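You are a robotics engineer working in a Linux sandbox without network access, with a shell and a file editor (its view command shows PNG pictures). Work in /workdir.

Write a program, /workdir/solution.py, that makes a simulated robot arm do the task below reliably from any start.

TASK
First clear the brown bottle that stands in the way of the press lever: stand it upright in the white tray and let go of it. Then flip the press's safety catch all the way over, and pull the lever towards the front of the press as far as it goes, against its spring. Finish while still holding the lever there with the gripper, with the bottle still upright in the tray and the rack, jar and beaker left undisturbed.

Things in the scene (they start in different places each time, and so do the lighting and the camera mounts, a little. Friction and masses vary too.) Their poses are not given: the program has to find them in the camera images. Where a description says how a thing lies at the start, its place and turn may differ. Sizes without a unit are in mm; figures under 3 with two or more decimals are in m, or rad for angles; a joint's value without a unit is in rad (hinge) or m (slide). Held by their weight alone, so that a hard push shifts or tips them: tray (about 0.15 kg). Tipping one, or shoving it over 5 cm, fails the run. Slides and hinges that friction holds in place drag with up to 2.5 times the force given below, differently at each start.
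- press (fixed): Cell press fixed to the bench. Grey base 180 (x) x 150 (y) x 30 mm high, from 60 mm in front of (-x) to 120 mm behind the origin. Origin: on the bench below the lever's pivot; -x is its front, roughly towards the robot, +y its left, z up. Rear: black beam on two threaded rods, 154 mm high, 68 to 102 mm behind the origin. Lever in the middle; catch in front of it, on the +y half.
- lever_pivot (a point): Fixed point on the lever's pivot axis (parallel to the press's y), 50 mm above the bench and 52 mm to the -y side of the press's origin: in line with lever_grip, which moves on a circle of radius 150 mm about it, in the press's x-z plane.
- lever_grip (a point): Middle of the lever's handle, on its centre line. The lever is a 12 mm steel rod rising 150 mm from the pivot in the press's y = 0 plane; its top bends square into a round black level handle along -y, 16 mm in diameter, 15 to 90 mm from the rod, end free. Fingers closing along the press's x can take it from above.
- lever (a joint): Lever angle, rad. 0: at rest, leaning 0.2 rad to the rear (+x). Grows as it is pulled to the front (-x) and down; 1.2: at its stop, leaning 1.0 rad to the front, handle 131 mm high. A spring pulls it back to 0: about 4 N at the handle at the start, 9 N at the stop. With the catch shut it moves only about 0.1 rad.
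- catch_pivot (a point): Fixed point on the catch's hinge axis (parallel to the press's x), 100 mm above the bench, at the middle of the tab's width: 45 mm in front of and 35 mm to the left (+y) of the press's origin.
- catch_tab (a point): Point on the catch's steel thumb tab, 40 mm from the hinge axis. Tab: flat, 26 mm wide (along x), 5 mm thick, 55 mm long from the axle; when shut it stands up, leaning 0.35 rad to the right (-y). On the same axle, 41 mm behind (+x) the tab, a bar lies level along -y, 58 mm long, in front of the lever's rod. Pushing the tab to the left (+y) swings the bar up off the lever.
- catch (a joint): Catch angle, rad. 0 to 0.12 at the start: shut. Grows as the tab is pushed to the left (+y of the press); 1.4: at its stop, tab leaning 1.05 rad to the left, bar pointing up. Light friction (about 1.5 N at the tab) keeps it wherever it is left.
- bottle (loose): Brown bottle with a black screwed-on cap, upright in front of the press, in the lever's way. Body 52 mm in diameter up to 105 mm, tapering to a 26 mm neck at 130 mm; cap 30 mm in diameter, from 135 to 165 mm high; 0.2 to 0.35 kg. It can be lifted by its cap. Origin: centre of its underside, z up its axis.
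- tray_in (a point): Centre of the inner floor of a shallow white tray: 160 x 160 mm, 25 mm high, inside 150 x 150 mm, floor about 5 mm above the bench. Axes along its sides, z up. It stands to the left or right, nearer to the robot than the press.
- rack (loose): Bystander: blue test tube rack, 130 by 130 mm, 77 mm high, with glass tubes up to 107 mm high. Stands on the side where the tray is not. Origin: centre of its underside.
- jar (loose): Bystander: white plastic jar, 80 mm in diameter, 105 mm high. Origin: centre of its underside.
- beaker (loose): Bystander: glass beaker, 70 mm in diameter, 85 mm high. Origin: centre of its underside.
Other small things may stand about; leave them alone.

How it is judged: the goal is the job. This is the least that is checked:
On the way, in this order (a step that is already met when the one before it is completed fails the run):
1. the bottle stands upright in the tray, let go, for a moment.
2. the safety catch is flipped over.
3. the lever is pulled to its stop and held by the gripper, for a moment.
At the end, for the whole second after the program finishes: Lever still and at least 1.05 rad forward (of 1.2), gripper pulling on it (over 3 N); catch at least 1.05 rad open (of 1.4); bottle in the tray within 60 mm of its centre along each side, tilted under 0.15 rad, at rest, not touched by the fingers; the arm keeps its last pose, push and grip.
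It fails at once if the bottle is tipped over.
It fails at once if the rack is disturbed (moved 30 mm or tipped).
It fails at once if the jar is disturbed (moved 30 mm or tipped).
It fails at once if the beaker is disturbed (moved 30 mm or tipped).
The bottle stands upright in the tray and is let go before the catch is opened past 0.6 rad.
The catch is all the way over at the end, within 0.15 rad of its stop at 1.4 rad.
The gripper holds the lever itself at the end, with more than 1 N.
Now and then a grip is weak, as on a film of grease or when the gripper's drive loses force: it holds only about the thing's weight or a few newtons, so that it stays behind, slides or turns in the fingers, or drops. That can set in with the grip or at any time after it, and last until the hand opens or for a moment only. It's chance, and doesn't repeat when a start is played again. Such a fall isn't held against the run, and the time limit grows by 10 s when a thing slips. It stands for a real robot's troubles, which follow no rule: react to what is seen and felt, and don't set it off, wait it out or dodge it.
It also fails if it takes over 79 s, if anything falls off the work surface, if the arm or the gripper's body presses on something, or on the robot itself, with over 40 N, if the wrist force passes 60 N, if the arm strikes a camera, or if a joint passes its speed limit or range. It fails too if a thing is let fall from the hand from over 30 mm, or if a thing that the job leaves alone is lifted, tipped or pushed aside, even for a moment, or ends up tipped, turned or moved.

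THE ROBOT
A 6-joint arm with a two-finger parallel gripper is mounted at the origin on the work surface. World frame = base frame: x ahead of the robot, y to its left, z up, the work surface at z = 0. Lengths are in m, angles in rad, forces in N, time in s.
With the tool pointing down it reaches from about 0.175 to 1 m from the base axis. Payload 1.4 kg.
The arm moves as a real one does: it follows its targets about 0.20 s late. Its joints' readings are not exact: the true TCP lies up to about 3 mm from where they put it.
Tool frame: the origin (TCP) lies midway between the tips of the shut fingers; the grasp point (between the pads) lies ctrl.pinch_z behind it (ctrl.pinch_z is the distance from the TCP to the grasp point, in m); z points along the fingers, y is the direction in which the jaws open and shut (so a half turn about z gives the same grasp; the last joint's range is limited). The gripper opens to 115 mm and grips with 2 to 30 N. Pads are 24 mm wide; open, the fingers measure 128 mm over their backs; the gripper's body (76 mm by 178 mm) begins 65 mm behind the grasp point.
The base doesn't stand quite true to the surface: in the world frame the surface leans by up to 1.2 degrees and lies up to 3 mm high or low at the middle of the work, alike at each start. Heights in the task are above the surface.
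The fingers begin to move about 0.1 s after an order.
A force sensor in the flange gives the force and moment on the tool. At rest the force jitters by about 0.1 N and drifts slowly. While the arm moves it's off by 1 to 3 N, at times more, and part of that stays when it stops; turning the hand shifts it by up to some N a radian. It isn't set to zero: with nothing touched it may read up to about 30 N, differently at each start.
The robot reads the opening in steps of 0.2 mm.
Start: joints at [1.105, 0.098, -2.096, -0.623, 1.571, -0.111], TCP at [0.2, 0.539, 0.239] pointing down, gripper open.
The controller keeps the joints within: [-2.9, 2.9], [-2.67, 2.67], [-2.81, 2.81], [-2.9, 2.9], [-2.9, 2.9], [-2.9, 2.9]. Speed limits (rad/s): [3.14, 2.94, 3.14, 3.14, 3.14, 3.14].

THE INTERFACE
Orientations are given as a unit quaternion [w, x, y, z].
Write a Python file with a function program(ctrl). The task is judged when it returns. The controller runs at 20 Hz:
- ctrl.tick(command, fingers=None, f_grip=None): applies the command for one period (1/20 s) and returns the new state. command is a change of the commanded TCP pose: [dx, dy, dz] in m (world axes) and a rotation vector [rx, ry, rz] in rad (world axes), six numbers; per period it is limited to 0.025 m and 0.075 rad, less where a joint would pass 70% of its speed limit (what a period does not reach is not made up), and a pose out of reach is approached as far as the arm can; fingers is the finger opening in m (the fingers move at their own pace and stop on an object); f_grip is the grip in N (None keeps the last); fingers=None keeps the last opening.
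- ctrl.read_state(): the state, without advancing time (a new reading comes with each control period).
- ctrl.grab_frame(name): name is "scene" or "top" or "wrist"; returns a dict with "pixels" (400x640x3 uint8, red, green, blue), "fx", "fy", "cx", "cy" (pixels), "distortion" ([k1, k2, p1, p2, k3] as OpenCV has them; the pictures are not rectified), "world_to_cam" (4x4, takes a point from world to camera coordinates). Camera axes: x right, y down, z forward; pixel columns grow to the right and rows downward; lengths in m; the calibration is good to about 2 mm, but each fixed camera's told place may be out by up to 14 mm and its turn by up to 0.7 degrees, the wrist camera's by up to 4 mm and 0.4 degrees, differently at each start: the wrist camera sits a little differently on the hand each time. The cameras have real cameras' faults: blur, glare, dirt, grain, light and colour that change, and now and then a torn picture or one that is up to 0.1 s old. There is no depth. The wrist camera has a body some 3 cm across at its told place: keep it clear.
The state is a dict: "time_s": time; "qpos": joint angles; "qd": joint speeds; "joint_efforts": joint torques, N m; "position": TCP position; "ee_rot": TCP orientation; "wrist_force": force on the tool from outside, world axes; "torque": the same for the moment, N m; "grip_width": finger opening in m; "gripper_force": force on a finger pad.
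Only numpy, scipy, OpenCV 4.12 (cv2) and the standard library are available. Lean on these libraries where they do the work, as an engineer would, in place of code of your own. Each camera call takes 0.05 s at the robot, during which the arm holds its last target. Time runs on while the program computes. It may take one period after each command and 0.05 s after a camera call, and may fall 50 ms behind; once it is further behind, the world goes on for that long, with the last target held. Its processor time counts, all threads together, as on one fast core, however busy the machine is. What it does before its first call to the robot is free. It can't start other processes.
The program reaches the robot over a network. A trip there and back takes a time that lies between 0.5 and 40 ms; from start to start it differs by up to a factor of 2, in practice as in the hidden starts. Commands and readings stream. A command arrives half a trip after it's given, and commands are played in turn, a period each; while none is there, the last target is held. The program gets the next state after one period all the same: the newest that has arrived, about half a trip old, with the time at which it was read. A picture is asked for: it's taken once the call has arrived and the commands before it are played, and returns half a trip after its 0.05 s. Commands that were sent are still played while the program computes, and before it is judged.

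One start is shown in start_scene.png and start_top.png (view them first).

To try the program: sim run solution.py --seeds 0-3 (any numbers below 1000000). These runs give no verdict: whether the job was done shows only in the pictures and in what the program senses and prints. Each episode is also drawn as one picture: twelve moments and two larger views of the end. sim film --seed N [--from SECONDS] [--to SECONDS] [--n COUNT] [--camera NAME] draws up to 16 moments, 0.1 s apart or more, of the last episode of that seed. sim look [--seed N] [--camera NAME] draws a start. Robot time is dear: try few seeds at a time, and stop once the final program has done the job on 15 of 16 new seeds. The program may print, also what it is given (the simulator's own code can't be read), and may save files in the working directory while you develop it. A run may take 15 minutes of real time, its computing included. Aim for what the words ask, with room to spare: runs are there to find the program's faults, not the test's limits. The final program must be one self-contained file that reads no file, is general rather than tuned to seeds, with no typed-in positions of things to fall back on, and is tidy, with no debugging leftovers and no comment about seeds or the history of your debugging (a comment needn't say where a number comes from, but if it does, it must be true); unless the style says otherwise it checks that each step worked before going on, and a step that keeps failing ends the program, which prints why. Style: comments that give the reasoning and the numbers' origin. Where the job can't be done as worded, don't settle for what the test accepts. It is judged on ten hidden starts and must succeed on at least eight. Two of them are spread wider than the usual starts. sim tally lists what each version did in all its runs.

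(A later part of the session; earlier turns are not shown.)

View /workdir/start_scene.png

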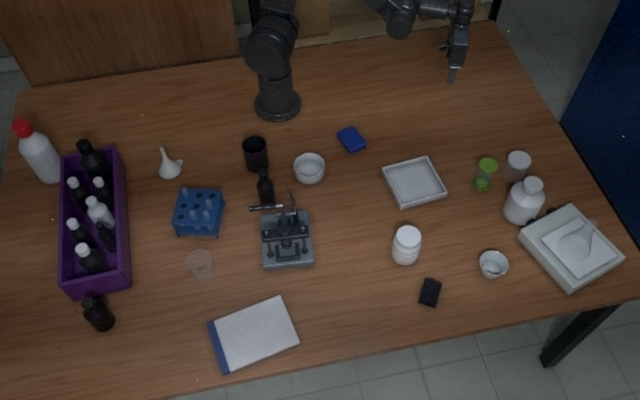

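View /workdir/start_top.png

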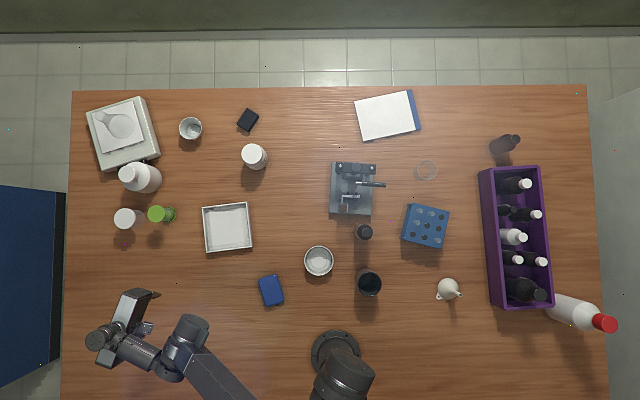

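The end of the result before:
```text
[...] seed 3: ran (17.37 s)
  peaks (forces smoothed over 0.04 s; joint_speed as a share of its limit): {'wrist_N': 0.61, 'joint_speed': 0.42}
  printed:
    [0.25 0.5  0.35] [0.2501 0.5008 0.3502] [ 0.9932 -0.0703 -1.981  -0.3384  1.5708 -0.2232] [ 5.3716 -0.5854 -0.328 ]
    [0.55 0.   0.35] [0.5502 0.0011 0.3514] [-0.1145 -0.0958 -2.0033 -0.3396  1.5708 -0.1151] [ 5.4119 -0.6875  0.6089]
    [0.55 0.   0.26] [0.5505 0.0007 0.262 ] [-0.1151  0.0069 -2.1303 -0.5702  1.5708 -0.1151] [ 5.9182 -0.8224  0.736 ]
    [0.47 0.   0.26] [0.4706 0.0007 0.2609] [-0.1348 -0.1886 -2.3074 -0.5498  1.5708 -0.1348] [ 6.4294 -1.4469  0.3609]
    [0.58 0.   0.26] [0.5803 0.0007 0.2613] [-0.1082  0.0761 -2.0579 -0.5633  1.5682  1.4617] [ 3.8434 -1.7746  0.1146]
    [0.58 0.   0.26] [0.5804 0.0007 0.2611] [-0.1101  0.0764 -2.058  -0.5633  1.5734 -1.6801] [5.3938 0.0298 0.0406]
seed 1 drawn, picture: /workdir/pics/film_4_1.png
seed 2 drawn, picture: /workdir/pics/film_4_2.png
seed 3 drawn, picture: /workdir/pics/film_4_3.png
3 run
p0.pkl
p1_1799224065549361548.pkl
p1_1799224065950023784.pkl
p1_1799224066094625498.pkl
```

```bash
cd /workdir; python3 -c "
import cv2,numpy as np,pickle,glob
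for k,fn in enumerate(sorted(glob.glob('data/p1_*'))):
  o,l=pickle.load(open(fn,'rb'))
  ims=[f['pixels'][...,::-1] for f in o if f['name']=='wrist']
  cv2.imwrite(f'm{k}.png',np.vstack([np.hstack(ims[i:i+2]) for i in range(0,6,2)]))"
```

View /workdir/m0.png

View /workdir/m1.png

View /workdir/pics/film_4_3.png

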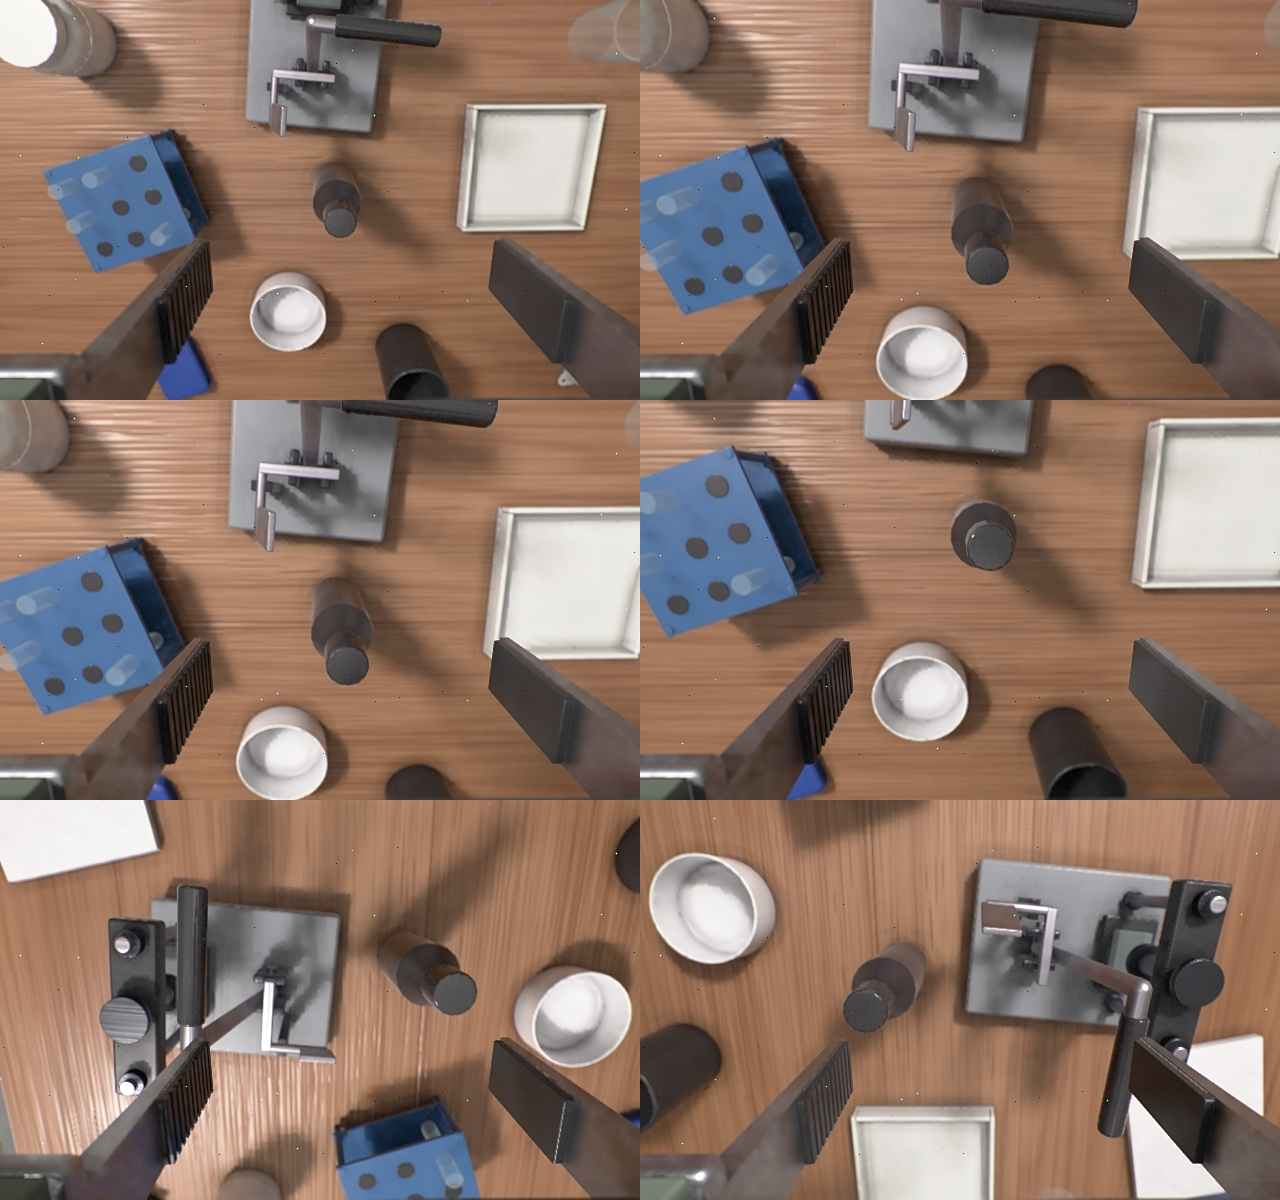

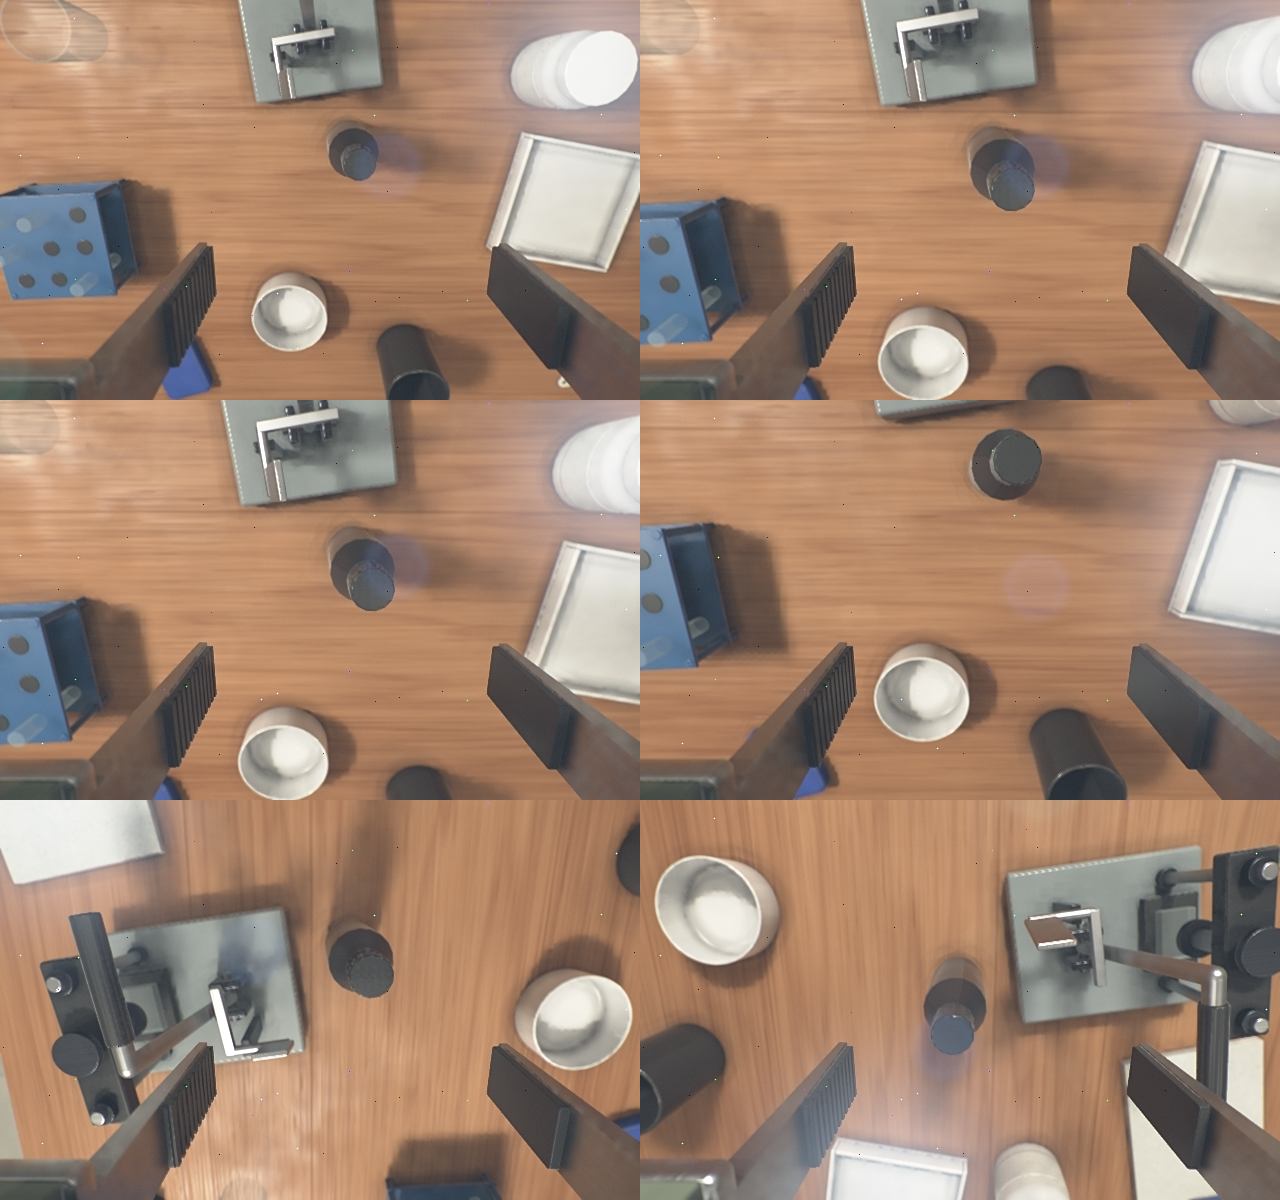

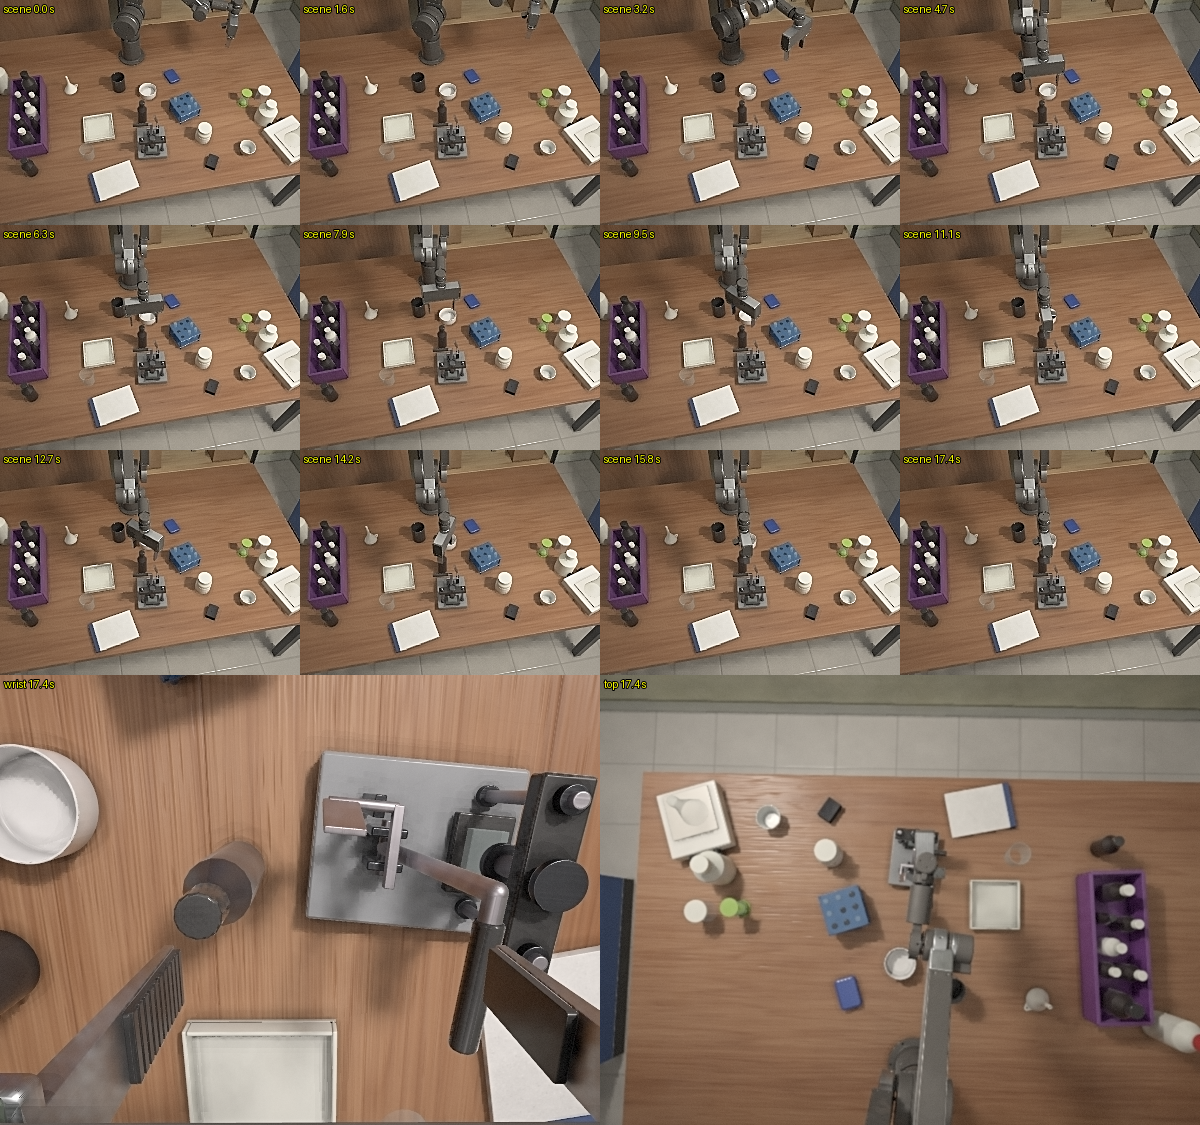

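```bash
cd /workdir; cat > t1.py <<'E'
import cv2,numpy as np,pickle,glob
np.set_printoptions(precision=2,suppress=True,linewidth=200)
def ch(im):
    f=cv2.GaussianBlur(im.astype(np.float32),(0,0),0.8)+10
    return np.log(f[...,2]/f[...,0])
ims=[cv2.imread(f'pics/look_{i}.png') for i in (1,3,5,6)]+[cv2.imread('m0.png')[800:,:640],cv2.imread('m1.png')[:400,:640]]
o=[]
for im in ims:
    c=ch(im); print(np.median(c[100:300,150:450])); o.append(np.clip(c*200+50,0,255).astype(np.uint8))
cv2.imwrite('m.png',np.vstack([np.hstack(o[i:i+2]) for i in range(0,6,2)]))
o,l=pickle.load(open(sorted(glob.glob('data/p1_*'))[0],'rb'))
for s in l[20:170:3]: print(round(s['time_s'],2),s['position'],s['wrist_force']-l[0]['wrist_force'],s['torque']-l[0]['torque'])
E
python3 t1.py
```

View /workdir/m.png

```text
0.48021066
0.5961572
0.35004982
0.7518969
0.19173872
0.5388566
1.36 [0.25 0.5  0.35] [-0.09 -0.68 -0.02] [-0.02  0.    0.  ]
1.51 [0.25 0.5  0.35] [-0.39 -0.5  -0.93] [-0.02  0.   -0.  ]
1.66 [0.25 0.5  0.35] [-0.69  0.43 -0.74] [0.   0.02 0.01]
1.81 [0.25 0.5  0.35] [-0.35 -0.49 -1.09] [-0.01  0.01 -0.  ]
1.96 [0.25 0.5  0.35] [-0.19 -0.28 -1.08] [-0.01  0.02 -0.01]
2.11 [0.25 0.5  0.35] [-0.75 -0.08 -1.02] [-0.01  0.02 -0.  ]
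2.26 [0.25 0.5  0.35] [ 0.01  0.8  -0.96] [0.02 0.03 0.01]
2.41 [0.26 0.48 0.35] [-0.35  0.3   0.33] [0.02 0.03 0.  ]
2.56 [0.27 0.46 0.35] [-0.87  0.82 -0.24] [0.02 0.03 0.01]
2.71 [0.29 0.43 0.35] [-0.25  0.56 -0.97] [0.02 0.03 0.01]
2.86 [0.31 0.39 0.35] [-0.02 -0.16 -0.57] [0.01 0.01 0.02]
3.01 [0.34 0.35 0.35] [-0.62 -0.18 -0.75] [0.   0.01 0.  ]
3.16 [0.38 0.29 0.35] [-0.92  0.22 -1.49] [-0.01  0.02  0.01]
3.31 [0.41 0.24 0.35] [ 0.23 -1.07  0.01] [-0.02 -0.    0.01]
3.46 [0.44 0.19 0.35] [-0.75 -0.37 -0.81] [-0.02  0.    0.02]
3.61 [0.47 0.13 0.35] [-0.41 -0.54 -0.65] [-0.04 -0.01  0.03]
3.76 [0.5  0.09 0.35] [ 0.33 -0.89 -0.51] [-0.04 -0.02  0.03]
3.91 [0.52 0.05 0.35] [ 0.55  0.01 -0.31] [-0.05 -0.02  0.03]
4.06 [0.53 0.03 0.35] [ 0.45 -2.04  0.38] [-0.05 -0.02  0.03]
4.21 [0.54 0.01 0.35] [ 0.67 -0.83 -0.29] [-0.04 -0.01  0.04]
4.36 [0.55 0.   0.35] [-0.   -2.02 -0.37] [-0.05 -0.01  0.04]
4.51 [0.55 0.   0.35] [-0.47 -1.06  0.07] [-0.04  0.    0.03]
4.66 [0.55 0.   0.35] [-0.49 -0.71 -0.19] [-0.02  0.    0.04]
4.81 [0.55 0.   0.35] [-0.31 -0.59 -0.16] [-0.03  0.    0.04]
5.04 [0.55 0.   0.35] [-0.47 -0.58 -0.46] [-0.02  0.    0.04]
5.19 [0.55 0.   0.35] [-0.07 -0.53 -0.09] [-0.03  0.    0.04]
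5.34 [0.55 0.   0.34] [-0.08 -1.28 -0.04] [-0.03 -0.01  0.04]
5.49 [0.55 0.   0.32] [ 0.54 -1.57 -0.7 ] [-0.04 -0.01  0.03]
5.64 [0.55 0.   0.3 ] [ 0.43 -1.68 -0.11] [-0.04 -0.01  0.03]
5.79 [0.55 0.   0.28] [ 0.47 -1.22 -0.8 ] [-0.04 -0.01  0.05]
5.94 [0.55 0.   0.26] [ 0.41 -0.96 -0.8 ] [-0.03 -0.    0.04]
6.09 [0.55 0.   0.26] [-0.01 -0.73 -0.06] [-0.03 -0.    0.04]
6.24 [0.55 0.   0.26] [-0.04 -0.86  0.42] [-0.03 -0.01  0.04]
6.39 [0.55 0.   0.26] [ 0.19 -0.73 -0.03] [-0.02 -0.01  0.04]
6.7 [0.55 0.   0.26] [ 0.13 -0.74  0.73] [-0.03  0.    0.05]
6.85 [0.55 0.   0.26] [-0.02 -1.09 -0.46] [-0.04 -0.02  0.03]
7.0 [0.54 0.   0.26] [ 1.08 -1.54 -0.09] [-0.04 -0.04  0.04]
7.15 [0.53 0.   0.26] [ 1.69 -0.92 -1.46] [-0.03 -0.02  0.04]
7.3 [0.51 0.   0.26] [ 0.31 -1.13 -1.28] [-0.03  0.01  0.04]
7.45 [0.49 0.   0.26] [-0.17 -0.95 -0.45] [-0.03  0.02  0.04]
7.6 [0.48 0.   0.26] [ 0.29 -1.58 -0.17] [-0.04  0.01  0.03]
7.75 [0.47 0.   0.26] [ 0.58 -1.11 -0.6 ] [-0.03 -0.    0.04]
7.9 [0.47 0.   0.26] [ 0.36 -1.26 -0.43] [-0.04 -0.01  0.05]
8.05 [0.47 0.   0.26] [ 0.71 -1.35 -0.41] [-0.04 -0.01  0.03]
8.28 [0.47 0.   0.26] [ 0.68 -1.16 -0.62] [-0.03  0.    0.03]
8.43 [0.47 0.   0.26] [ 0.6  -1.54 -0.63] [-0.04 -0.01  0.04]
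8.58 [0.47 0.   0.26] [ 0.64 -1.03 -0.93] [-0.03  0.    0.04]
8.73 [0.47 0.   0.26] [-0.49 -0.7  -1.04] [-0.03  0.01  0.05]
8.88 [0.48 0.   0.26] [-0.5  -2.07 -0.74] [-0.04  0.01  0.05]
9.03 [0.49 0.   0.26] [-0.1  -0.76 -1.07] [-0.03  0.02  0.05]
```

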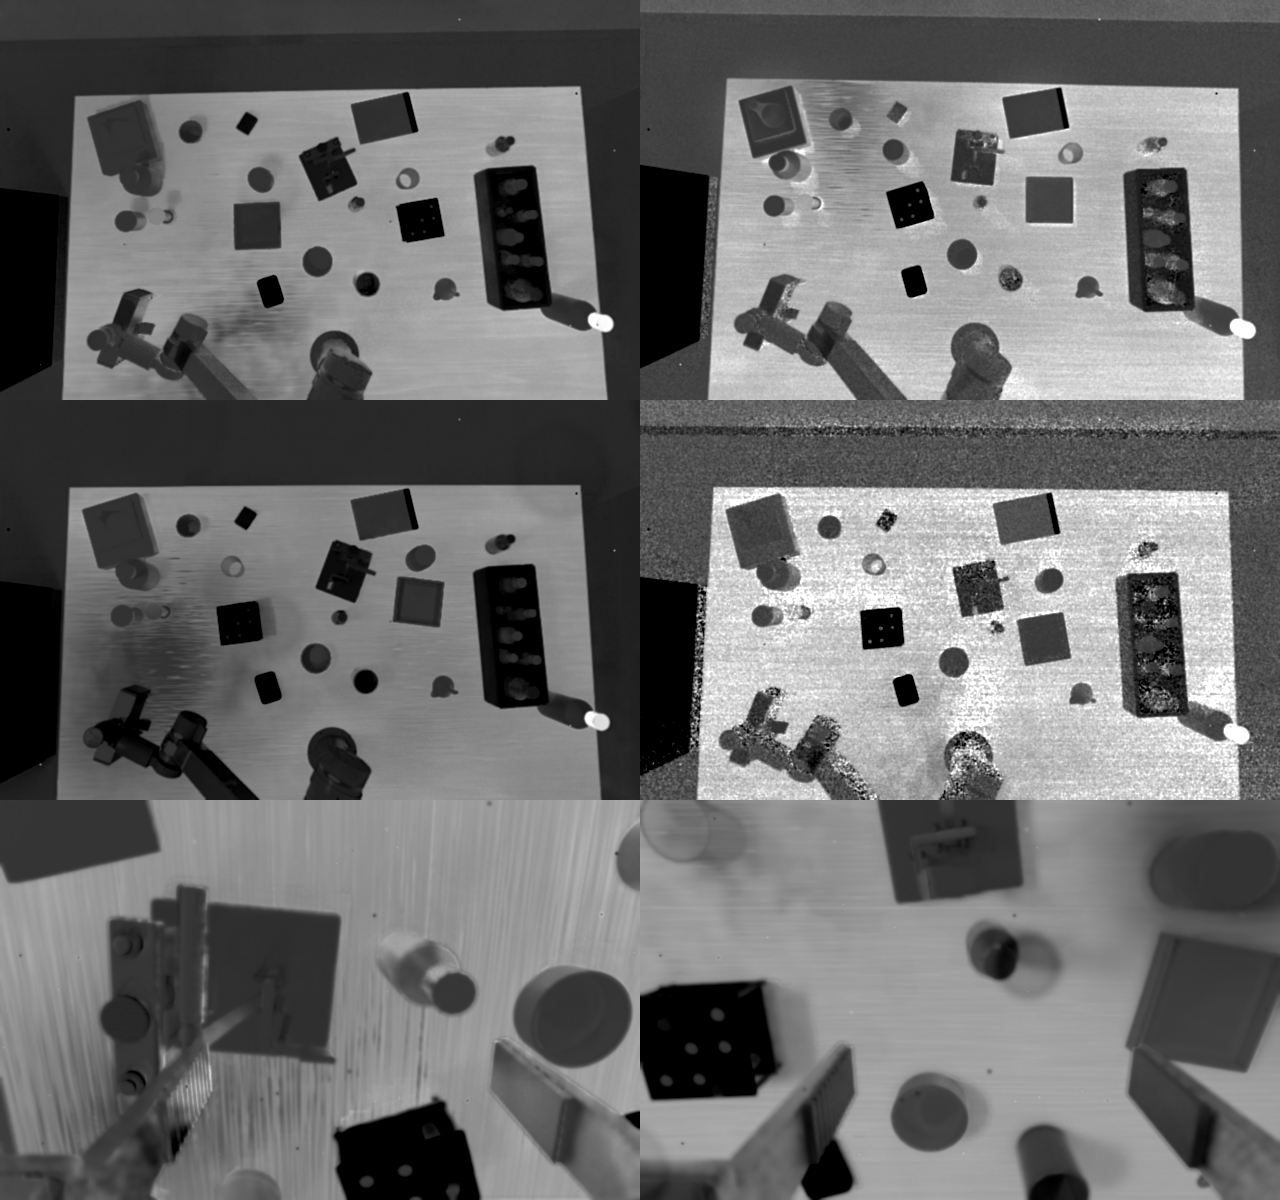

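```bash
cd /workdir; cat > vis.py <<'E'
import cv2
import numpy as np
from scipy import ndimage, optimize
from scipy.spatial.transform import Rotation

cv2.setNumThreads(1)

class View:
    def __init__(self, frames, hand=None):
        f = frames[-1]
        K = np.array([[f["fx"], 0, f["cx"]], [0, f["fy"], f["cy"]], [0, 0, 1]])
        rgb = np.median([g["pixels"] for g in frames], axis=0).astype(np.float32)
        rgb = cv2.undistort(rgb, K, np.asarray(f["distortion"], float))
        self.rgb = rgb
        self.K, self.T = K, np.asarray(f["world_to_cam"], float)
        self.P = K @ self.T[:3]
        self.free = cv2.erode((rgb.sum(2) > 0).astype(np.uint8), np.ones((9, 9)), borderValue=0)
        rgb = cv2.GaussianBlur(rgb, (0, 0), 0.8) + 10
        red = np.log(rgb[..., 0] / rgb[..., 2])
        lum = np.log(rgb.mean(2))
        self.wood = np.percentile(red[100:300, 160:480], 65)
        self.maps = {"red": red / max(self.wood, 0.25), "lum": lum - np.median(lum[100:300, 160:480])}
        if hand is not None:
            for side in (-1, 1):
                y0 = side * hand
                pts = np.vstack([box((-.016, .016), (y0 - side*.003, y0 + side * .012), (-.04, .003)),
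                                 box((-.018, .018), (y0, y0 + side * .03), (-.075, -.06))])
                self.hide.append(pts) if 0 else None
                yield_ = pts

    def project(self, pts):
        q = pts @ self.P[:, :3].T + self.P[:, 3]
        return q[..., :2] / q[..., 2:]

def box(x, y, z):
    return np.array([(a, b, c) for a in x for b in y for c in z], float)
E
cat > t2.py <<'E'
import cv2,numpy as np,pickle,glob
from vis import *
o,l=pickle.load(open(sorted(glob.glob('data/p1_*'))[0],'rb'))
W=[f for f in o if f['name']=='wrist']
V=[View([f]) for f in W]
def tri(obs):
    A=[]
    for i,u,v in obs:
        f=W[i];K=V[i].K
        u,v=cv2.undistortPoints(np.array([[[u,v]]],float),K,f['distortion'],P=K).ravel()
        P=V[i].P;A+=[u*P[2]-P[0],v*P[2]-P[1]]
    A=np.array(A);X=np.linalg.lstsq(A[:,:3],-A[:,3],rcond=None)[0];return X
np.set_printoptions(precision=4,suppress=True)
for n,ob in dict(cap=[(0,341,222),(1,347,265),(3,350,147),(4,455,194),(5,226,211)],knob=[(4,124,220),(5,558,183)],nutR=[(4,123,143),(5,541,251)],nutL=[(4,128,287),(5,575,104)],
  beamL=[(4,118,294),(5,591,83)],beamLf=[(4,165,294),(5,543,81)],baseFL=[(0,246,119),(1,229,125),(4,330,255),(5,342,59)],baseFR=[(0,372,132),(1,384,141),(4,340,114),(5,326,210)],elbow=[(0,313,21),(5,503,186)]).items(): print(n,tri(ob))
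im=np.hstack([cv2.resize(W[i]['pixels'][...,::-1][s],None,fx=2.5,fy=2.5,interpolation=cv2.INTER_CUBIC) for i,s in((4,np.s_[50:350,80:360]),(5,np.s_[40:340,310:610]))]);cv2.imwrite('m.png',im)
E
python3 t2.py
```

View /workdir/m.png

```text
cap [ 0.5066 -0.0047  0.1705]
knob [0.7202 0.013  0.1697]
nutR [ 0.7185 -0.0362  0.1639]
nutL [0.7244 0.0621 0.1681]
beamL [0.7401 0.0748 0.1554]
beamLf [0.7079 0.0759 0.1544]
baseFL [0.5865 0.1005 0.0277]
baseFR [ 0.5733 -0.0474  0.0331]
elbow [0.6672 0.0191 0.2039]
```

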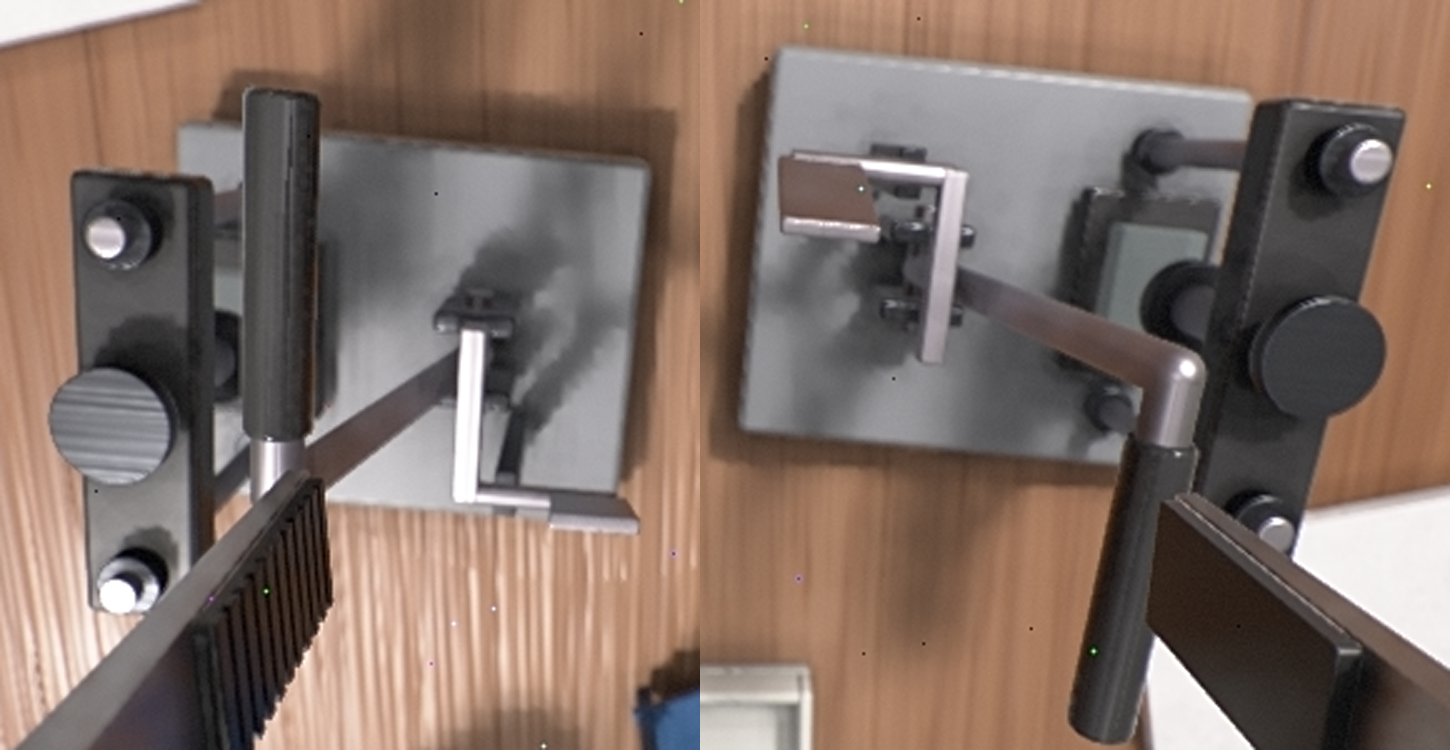

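```bash
cd /workdir; cat > vis.py <<'E'
import cv2
import numpy as np
from scipy import ndimage, optimize
from scipy.spatial.transform import Rotation

cv2.setNumThreads(1)  # processor time of all threads counts against the robot's clock


# ----------------------------------------------------------------------------- shapes

def box(x, y, z):
    """Corners of a box, given its extent along each axis."""
    return np.array([(a, b, c) for a in x for b in y for c in z], float)


def rings(*sections):
    """Points on level circles about the z axis, one circle per (radius, height)."""
    a = np.linspace(0, 2 * np.pi, 24, endpoint=False)
    return np.vstack([np.c_[r * np.cos(a), r * np.sin(a), np.full(a.size, z)] for r, z in sections])


def turn(axis, angle):
    return Rotation.from_euler(axis, angle)


def place(pose, pts):
    """World coordinates of points on an upright thing at pose = (x, y, z, yaw)."""
    return turn("z", pose[3]).apply(pts) + pose[:3]


def lever_grip(angle):
    """Middle of the handle in the press's frame."""
    lean = angle - 0.2
    return np.array([-0.150 * np.sin(lean), -0.052, 0.050 + 0.150 * np.cos(lean)])


CATCH_PIVOT = np.array([-0.045, 0.035, 0.100])

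# A model is a list of convex parts, each with the contrast expected across its outline, as
# weights on (less red, darker) inside. Parts without a contrast only hide other outlines.
GREY, BLACK, WHITE = (1.0, 0.0), (0.6, 0.6), (0.8, -0.6)
PRESS = [
    (box((-0.060, 0.120), (-0.075, 0.075), (0, 0.030)), GREY),
    (rings((0.008, -0.038), (0.008, 0.037))[:, [0, 2, 1]] + lever_grip(0), (0.3, 0.9)),
    (box((0.068, 0.102), (-0.065, 0.065), (0.140, 0.154)), BLACK),
    (rings((0.019, 0.154), (0.019, 0.170)) + (0.085, 0, 0), None),
    (np.vstack([box((-0.006, 0.006), (-0.006, 0.006), (0.05,)),
                box((0.024, 0.036), (-0.006, 0.006), (0.203,))]), None),
    (box((-0.058, -0.032), (0.014, 0.040), (0.095, 0.153)), None),
]
BOTTLE = [
    (rings((0.026, 0), (0.026, 0.105), (0.013, 0.130)), (0.0, 1.0)),
    (rings((0.015, 0.135), (0.015, 0.165)), (0.3, 0.9)),
    (rings((0.015, 0.165)), GREY),
]
TRAY = [(box((-0.08, 0.08), (-0.08, 0.08), (0, 0.025)), WHITE)]


# ----------------------------------------------------------------------------- vision

class View:
    """Undistorted median of a few frames from a camera at rest, as two feature maps.

    red = log(R/B), scaled so that the wooden bench is near 1 and grey things near 0. It is
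    blind to shadows. lum = log brightness, relative to the bench."""

    def __init__(self, frames, blockers=()):
        f = frames[-1]
        K = np.array([[f["fx"], 0, f["cx"]], [0, f["fy"], f["cy"]], [0, 0, 1]])
        self.T = np.asarray(f["world_to_cam"], float)
        self.P = K @ self.T[:3]
        self.eye = np.linalg.inv(self.T)[:3, 3]
        rgb = np.median([g["pixels"] for g in frames], axis=0).astype(np.float32)
        rgb = cv2.undistort(rgb, K, np.asarray(f["distortion"], float))
        self.rgb = rgb
        self.usable = (rgb.sum(2) > 0).astype(np.uint8)
        self.usable = cv2.morphologyEx(self.usable, cv2.MORPH_CLOSE, np.ones((41, 41)))
        for pts in blockers:
            cv2.fillConvexPoly(self.usable, cv2.convexHull(self.project(pts).astype(np.int32)), 0)
        self.usable = cv2.erode(self.usable, np.ones((9, 9)), borderValue=0)
        rgb = cv2.GaussianBlur(rgb, (0, 0), 0.8) + 10  # the offset tames noise in the dark
        red, lum = np.log(rgb[..., 0] / rgb[..., 2]), np.log(rgb.mean(2))
        middle = np.s_[100:300, 130:510]
        self.red = red / max(np.percentile(red[middle], 70), 0.25)
        self.lum = lum - np.median(lum[middle])

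    def project(self, pts):
        q = pts @ self.P[:, :3].T + self.P[:, 3]
        return q[..., :2] / q[..., 2:]

    def sample(self, image, px):
        return ndimage.map_coordinates(image, [px[..., 1], px[..., 0]], order=1, mode="nearest")

    def sees(self, px):
        return self.sample(self.usable, px) > 0

    def contrast(self, px, normal, weights, reach):
        """Step in the features from `reach` pixels inside an outline to as far outside it."""
        out, inn = px + reach * normal, px - reach * normal
        return sum(w * (self.sample(m, out) - self.sample(m, inn))
                   for w, m in zip(weights.T, (self.red, self.lum)))

    def outline(self, model, pose, spacing=4.0):
        """Visible outline of a model: points in its own frame, image normals and weights."""
        hulls = []
        for verts, _ in model:
            px = self.project(place(pose, verts)).astype(np.float32)
            order = cv2.convexHull(px, returnPoints=False).ravel()
            hulls.append((verts[order], px[order]))
        pts, normals, weights = [], [], []
        for i, ((verts, px), (_, weight)) in enumerate(zip(hulls, model)):
            if weight is None:
                continue
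            verts, px = np.vstack([verts, verts[:1]]), np.vstack([px, px[:1]])
            edge = np.diff(px, axis=0)
            run = np.r_[0, np.cumsum(np.linalg.norm(edge, axis=1))]
            s = np.arange(spacing / 2, run[-1], spacing)
            p = np.column_stack([np.interp(s, run, c) for c in verts.T])
            n = edge[np.searchsorted(run, s) - 1][:, ::-1] * (1, -1)
            n /= np.linalg.norm(n, axis=1, keepdims=True)
            q = self.project(place(pose, p))
            keep = self.sees(q)
            for _, other in hulls[i + 1:]:  # later parts lie in front of earlier ones
                keep &= [cv2.pointPolygonTest(other, tuple(map(float, a)), True) < 1 - 3 * (weight != BOTTLE[1][1]) for a in q]
            pts.append(p[keep])
            normals.append(n[keep])
            weights.append(np.tile(weight, (keep.sum(), 1)))
        return np.vstack(pts), np.vstack(normals), np.vstack(weights)


def search(views, model, pose, span, yaws=(0,)):
    """Best pose on a 5 mm grid within +-span of a guess, by contrast along the outline."""
    steps = np.arange(-span, span + 1e-6, 0.005)
    shifts = box(steps, steps, (0,))
    best = (-np.inf, pose)
    for yaw in yaws:
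        turned = pose + (0, 0, 0, yaw)
        score = np.zeros(len(shifts))
        for view in views:
            pts, normals, weights = view.outline(model, turned, spacing=8.0)
            px = view.project(place(turned, pts) + shifts[:, None])
            step = np.clip(view.contrast(px, normals, weights, 5.0), -0.6, 0.6)
            score += (step * view.sees(px)).sum(1) / max(len(pts), 20)
        if score.max() > best[0]:
            best = (score.max(), turned + np.r_[shifts[score.argmax()], 0])
    return best[1]


def refine(views, model, pose, slack):
    """Snap a model's outline to the nearest edges; `slack` is how far (x, y, z, yaw) is trusted.

    Returns the pose and the share of the visible outline that lies on a clear edge."""
    guess = pose = np.array(pose, float)
    for reach in (8, 5, 3, 3):
        along = np.arange(-reach, reach + 0.1, 0.5)
        found, visible = [], 0
        for view in views:
            pts, normals, weights = view.outline(model, pose)
            px = view.project(place(pose, pts))
            step = view.contrast(px + along[:, None, None] * normals, normals, weights, 1.5)
            clear = step.max(0) > 0.1
            edge = px + along[step.argmax(0), None] * normals
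            found.append((view, pts[clear], normals[clear], edge[clear]))
            visible += len(pts)
        if sum(len(f[1]) for f in found) < 12:
            return pose, 0.0

        def misfit(p):
            return np.concatenate([((v.project(place(p, a)) - e) * n).sum(1) for v, a, n, e in found])

        pose = optimize.least_squares(lambda p: np.r_[misfit(p), (p - guess) / slack], pose,
                                      loss="cauchy", f_scale=reach / 3, x_scale=0.001).x
    return pose, np.sum(np.abs(misfit(pose)) < 2.0) / visible


CELL = 0.004
MAP_X, MAP_Y = np.arange(0.1, 1.0, CELL), np.arange(-0.7, 0.7, CELL)


def bench_map(view, image, z):
    """A feature map resampled onto a level grid (rows: x, columns: y) at height z."""
    px = view.project(box(MAP_X, MAP_Y, (z,)))
    return view.sample(image, px).reshape(len(MAP_X), len(MAP_Y))


def find_rectangles(view, length, width, white, count=3):
    """Likeliest (x, y, 0, yaw) of a white or dark grey rectangle on the bench, best first."""
    red, lum = bench_map(view, view.red, 0.025), bench_map(view, view.lum, 0.025)
    plain = np.clip(1 - red, 0, 1)
    tint = np.clip(-red - 0.25, 0, 1)  # blue things
    tone = np.clip(lum, -0.4, 0.3) * (1 if white else -1)
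    u, v = np.meshgrid(*[np.arange(-32, 33) * CELL] * 2, indexing="ij")
    yaws = np.arange(-0.8, 0.81, 0.1)
    scores = []
    for yaw in yaws:
        a, b = u * np.cos(yaw) + v * np.sin(yaw), v * np.cos(yaw) - u * np.sin(yaw)
        sides = []
        for across, half, other, half_other in ((a, length / 2, b, width / 2), (b, width / 2, a, length / 2)):
            for sign in (-1, 1):
                d = sign * across - half
                kernel = (np.abs(other) < half_other) * (np.abs(d) < 0.02) * -np.tanh(d / CELL)
                sides.append(cv2.filter2D(plain, -1, kernel / kernel[kernel > 0].sum()))
        inside = (np.abs(a) < length / 2) & (np.abs(b) < width / 2)
        fill = cv2.filter2D(0.5 * plain + tone - 2 * tint, -1, inside / inside.sum())
        scores.append(np.min(sides, 0) + np.mean(sides, 0) + fill)
    score, which = np.max(scores, 0), np.argmax(scores, 0)
    peaks = np.argwhere(score == ndimage.maximum_filter(score, 41))
    peaks = sorted(peaks, key=lambda ij: -score[tuple(ij)])[:count]
    return [(score[i, j], np.array([MAP_X[i], MAP_Y[j], 0, yaws[which[i, j]]])) for i, j in peaks]


def finger_blockers(position, rot, width):
    """World-frame hulls of the two fingers, with a margin, as they block the wrist camera."""
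    hulls = []
    for side in (-1, 1):
        y = side * width / 2
        hulls.append(rot.apply(np.vstack([
            box((-0.014, 0.014), (y - side * 0.002, y + side * 0.010), (-0.040, 0.002)),
            box((-0.014, 0.016), (y, y + side * 0.018), (-0.085,))])) + position)
    return hulls
E
cat > t3.py <<'E'
import cv2,numpy as np,pickle,glob,time
from vis import *
np.set_printoptions(precision=4,suppress=True)
def draw(v,items):
    im=v.rgb[...,::-1].astype(np.uint8).copy(); im[v.usable==0]//=2
    for m,p in items:
        a,n,w=v.outline(m,p)
        for q in v.project(place(p,a)) if len(a) else []: cv2.circle(im,tuple(np.round(q).astype(int)),0,(0,255,0),-1)
    return im
if __name__=='__main__':
 for k,fn in enumerate(sorted(glob.glob('data/p1_*'))):
  o,l=pickle.load(open(fn,'rb'))
  t=time.time();top=View([o[0],o[2]]); pr=find_rectangles(top,.18,.15,False);tr=find_rectangles(top,.16,.16,True);print(time.time()-t,pr,tr,sep='\n')
  sc=View([o[1],o[3]]);print('scene',find_rectangles(sc,.18,.15,False),find_rectangles(sc,.16,.16,True),sep='\n')
  V=[View([f],finger_blockers(f['state']['position'],Rotation.from_quat(np.roll(f['state']['ee_rot'],-1)),.115)) for f in o if f['name']=='wrist']
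  p0=pr[0][1].copy(); p0[:3]=place(p0,[-.03,0,0]); ims=[]
  b0=np.r_[place(p0,[-.13,-.02,0]),0]
  for v in V:
    t=time.time();p=search([v],PRESS,p0,.04,np.arange(-.2,.21,.05));t1=time.time();p,q=refine([v],PRESS,p,np.array([.02,.02,.002,.2]));t2=time.time()
    b=search([v],BOTTLE,b0,.07);b,qb=refine([v],BOTTLE,b,np.array([.02,.02,.0003,.01]))
    print(p,round(q,2),b,round(qb,2),round(t1-t,2),round(t2-t1,2),round(time.time()-t2,2)); ims.append(draw(v,[(PRESS,p),(BOTTLE,b)]))
  print('all',refine(V,PRESS,p,np.array([.02,.02,.01,.2])),refine(V,BOTTLE,b,np.array([.02,.02,.01,.01])))
  cv2.imwrite(f'm{k}.png',np.vstack([np.hstack(ims[i:i+2]) for i in range(0,6,2)]))
E
python3 t3.py
```

View /workdir/m2.png

```text
0.7522153854370117
[(np.float32(1.9647439), array([ 0.676,  0.004,  0.   , -0.1  ])), (np.float32(1.1972468), array([ 0.232, -0.624,  0.   , -0.   ])), (np.float32(1.1611533), array([ 0.564, -0.7  ,  0.   , -0.   ]))]
[(np.float32(2.2213755), array([ 0.528, -0.264,  0.   , -0.   ])), (np.float32(1.3286269), array([ 0.836, -0.184,  0.   ,  0.2  ])), (np.float32(1.0568557), array([ 0.656,  0.008,  0.   , -0.1  ]))]
scene
[(np.float32(1.622717), array([ 0.676,  0.012,  0.   , -0.1  ])), (np.float32(1.2843522), array([ 0.536, -0.256,  0.   , -0.   ])), (np.float32(1.2339922), array([ 0.564, -0.6  ,  0.   , -0.   ]))]
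[(np.float32(1.9186037), array([ 0.536, -0.256,  0.   , -0.   ])), (np.float32(1.3510387), array([ 0.844, -0.176,  0.   ,  0.2  ])), (np.float32(1.0866902), array([ 0.672,  0.016,  0.   , -0.   ]))]
[ 0.6373  0.0226  0.004  -0.0963] 0.76 [ 0.5051 -0.0038 -0.     -0.0003] 0.62 0.04 0.03 0.02
[ 0.6377  0.0221  0.0043 -0.0974] 0.97 [ 0.5048 -0.0048 -0.0001 -0.0006] 0.62 0.04 0.02 0.02
[ 0.6377  0.0221  0.0043 -0.098 ] 0.97 [ 0.5047 -0.0047 -0.0001 -0.0007] 0.61 0.04 0.02 0.02
[ 0.6403  0.0216  0.0026 -0.0939] 1.0 [ 0.5032 -0.0058 -0.0087 -0.0007] 0.71 0.03 0.02 0.02
[ 0.6398  0.0237 -0.0031 -0.09  ] 0.68 [ 0.5065 -0.0037 -0.0001 -0.0002] 0.69 0.07 0.02 0.02
[ 0.6386  0.0199  0.0029 -0.0904] 0.67 [ 0.5053 -0.0067 -0.0002 -0.0009] 0.65 0.07 0.03 0.02
all (array([ 0.6379,  0.022 ,  0.0038, -0.0999]), np.float64(0.6942231075697212)) (array([ 0.506 , -0.0047,  0.0016,  0.002 ]), np.float64(0.5403458213256485))
0.7922501564025879
[(np.float32(1.883566), array([0.728, 0.032, 0.   , 0.2  ])), (np.float32(1.269695), array([ 0.244, -0.604,  0.   , -0.   ])), (np.float32(1.21773), array([ 0.564, -0.592,  0.   , -0.   ]))]
[(np.float32(2.2795954), array([ 0.492, -0.304,  0.   , -0.2  ])), (np.float32(1.2973843), array([ 0.848, -0.172,  0.   ,  0.2  ])), (np.float32(1.048875), array([0.712, 0.028, 0.   , 0.1  ]))]
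scene
[(np.float32(1.7682035), array([0.7  , 0.044, 0.   , 0.1  ])), (np.float32(1.1807417), array([ 0.488, -0.288,  0.   , -0.3  ])), (np.float32(1.1541996), array([ 0.552, -0.576,  0.   , -0.   ]))]
[(np.float32(1.7974699), array([ 0.488, -0.292,  0.   , -0.2  ])), (np.float32(1.2806795), array([ 0.836, -0.156,  0.   ,  0.2  ])), (np.float32(0.9669167), array([0.7  , 0.044, 0.   , 0.2  ]))]
[0.6744 0.0232 0.0023 0.1437] 0.96 [ 0.5585 -0.02   -0.      0.0003] 0.52 0.03 0.02 0.02
[0.6741 0.0233 0.0013 0.1435] 0.95 [ 0.5543 -0.0218 -0.0129 -0.0001] 0.7 0.03 0.02 0.02
[0.674  0.0233 0.0012 0.1447] 0.96 [ 0.5544 -0.0218 -0.0127 -0.    ] 0.71 0.03 0.02 0.02
[ 0.6815  0.0254 -0.0001  0.1578] 1.0 [ 0.5589 -0.0223 -0.0122 -0.0005] 0.65 0.02 0.02 0.03
[ 0.6812  0.0296 -0.0033  0.1399] 0.75 [ 0.5618 -0.0156 -0.0001  0.0012] 0.56 0.06 0.02 0.02
[ 0.684   0.0214 -0.0049  0.1355] 0.63 [ 0.5619 -0.0268 -0.0097  0.0001] 0.63 0.06 0.02 0.02
all (array([0.6752, 0.0221, 0.0092, 0.135 ]), np.float64(0.4553805774278215)) (array([ 0.5581, -0.0202, -0.0022, -0.0009]), np.float64(0.41063515509601184))
0.7513566017150879
[(np.float32(2.2055748), array([0.644, 0.028, 0.   , 0.4  ])), (np.float32(1.3595864), array([ 0.448,  0.28 ,  0.   , -0.   ])), (np.float32(1.1190634), array([ 0.232, -0.584,  0.   , -0.   ]))]
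[(np.float32(2.3452287), array([ 0.448,  0.284,  0.   , -0.   ])), (np.float32(1.4056978), array([ 0.82 , -0.152,  0.   ,  0.2  ])), (np.float32(1.1268209), array([0.64 , 0.032, 0.   , 0.4  ]))]
scene
[(np.float32(1.7413813), array([0.656, 0.012, 0.   , 0.4  ])), (np.float32(1.0379887), array([ 0.208, -0.62 ,  0.   ,  0.1  ])), (np.float32(1.035264), array([ 0.564, -0.592,  0.   , -0.   ]))]
[(np.float32(1.4232007), array([ 0.468,  0.268,  0.   , -0.   ])), (np.float32(1.3167849), array([ 0.848, -0.172,  0.   ,  0.2  ])), (np.float32(0.9827305), array([0.656, 0.012, 0.   , 0.4  ]))]
[0.6211 0.0032 0.0003 0.3908] 0.99 [ 0.5202 -0.0808 -0.0001 -0.    ] 0.62 0.04 0.02 0.02
[0.6212 0.0032 0.0011 0.3908] 0.9 [ 0.5153 -0.0857 -0.0108 -0.    ] 0.65 0.05 0.02 0.02
[0.6211 0.0032 0.0013 0.3915] 0.89 [ 0.5148 -0.0861 -0.0117  0.0001] 0.7 0.05 0.02 0.02
[0.6215 0.0038 0.0008 0.4029] 1.0 [ 0.5187 -0.0868 -0.0129 -0.0006] 0.69 0.03 0.02 0.02
[ 0.6277  0.0029 -0.0026  0.4076] 0.82 [ 0.5226 -0.0824 -0.0107  0.0003] 0.71 0.06 0.02 0.02
[ 0.6215 -0.0055 -0.0062  0.4183] 0.66 [ 0.518  -0.0918 -0.0067 -0.0021] 0.7 0.07 0.02 0.02
all (array([0.6213, 0.0027, 0.0005, 0.3868]), np.float64(0.5606653620352251)) (array([ 0.5198, -0.0814,  0.0006, -0.8842]), np.float64(0.6063977746870653))
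```

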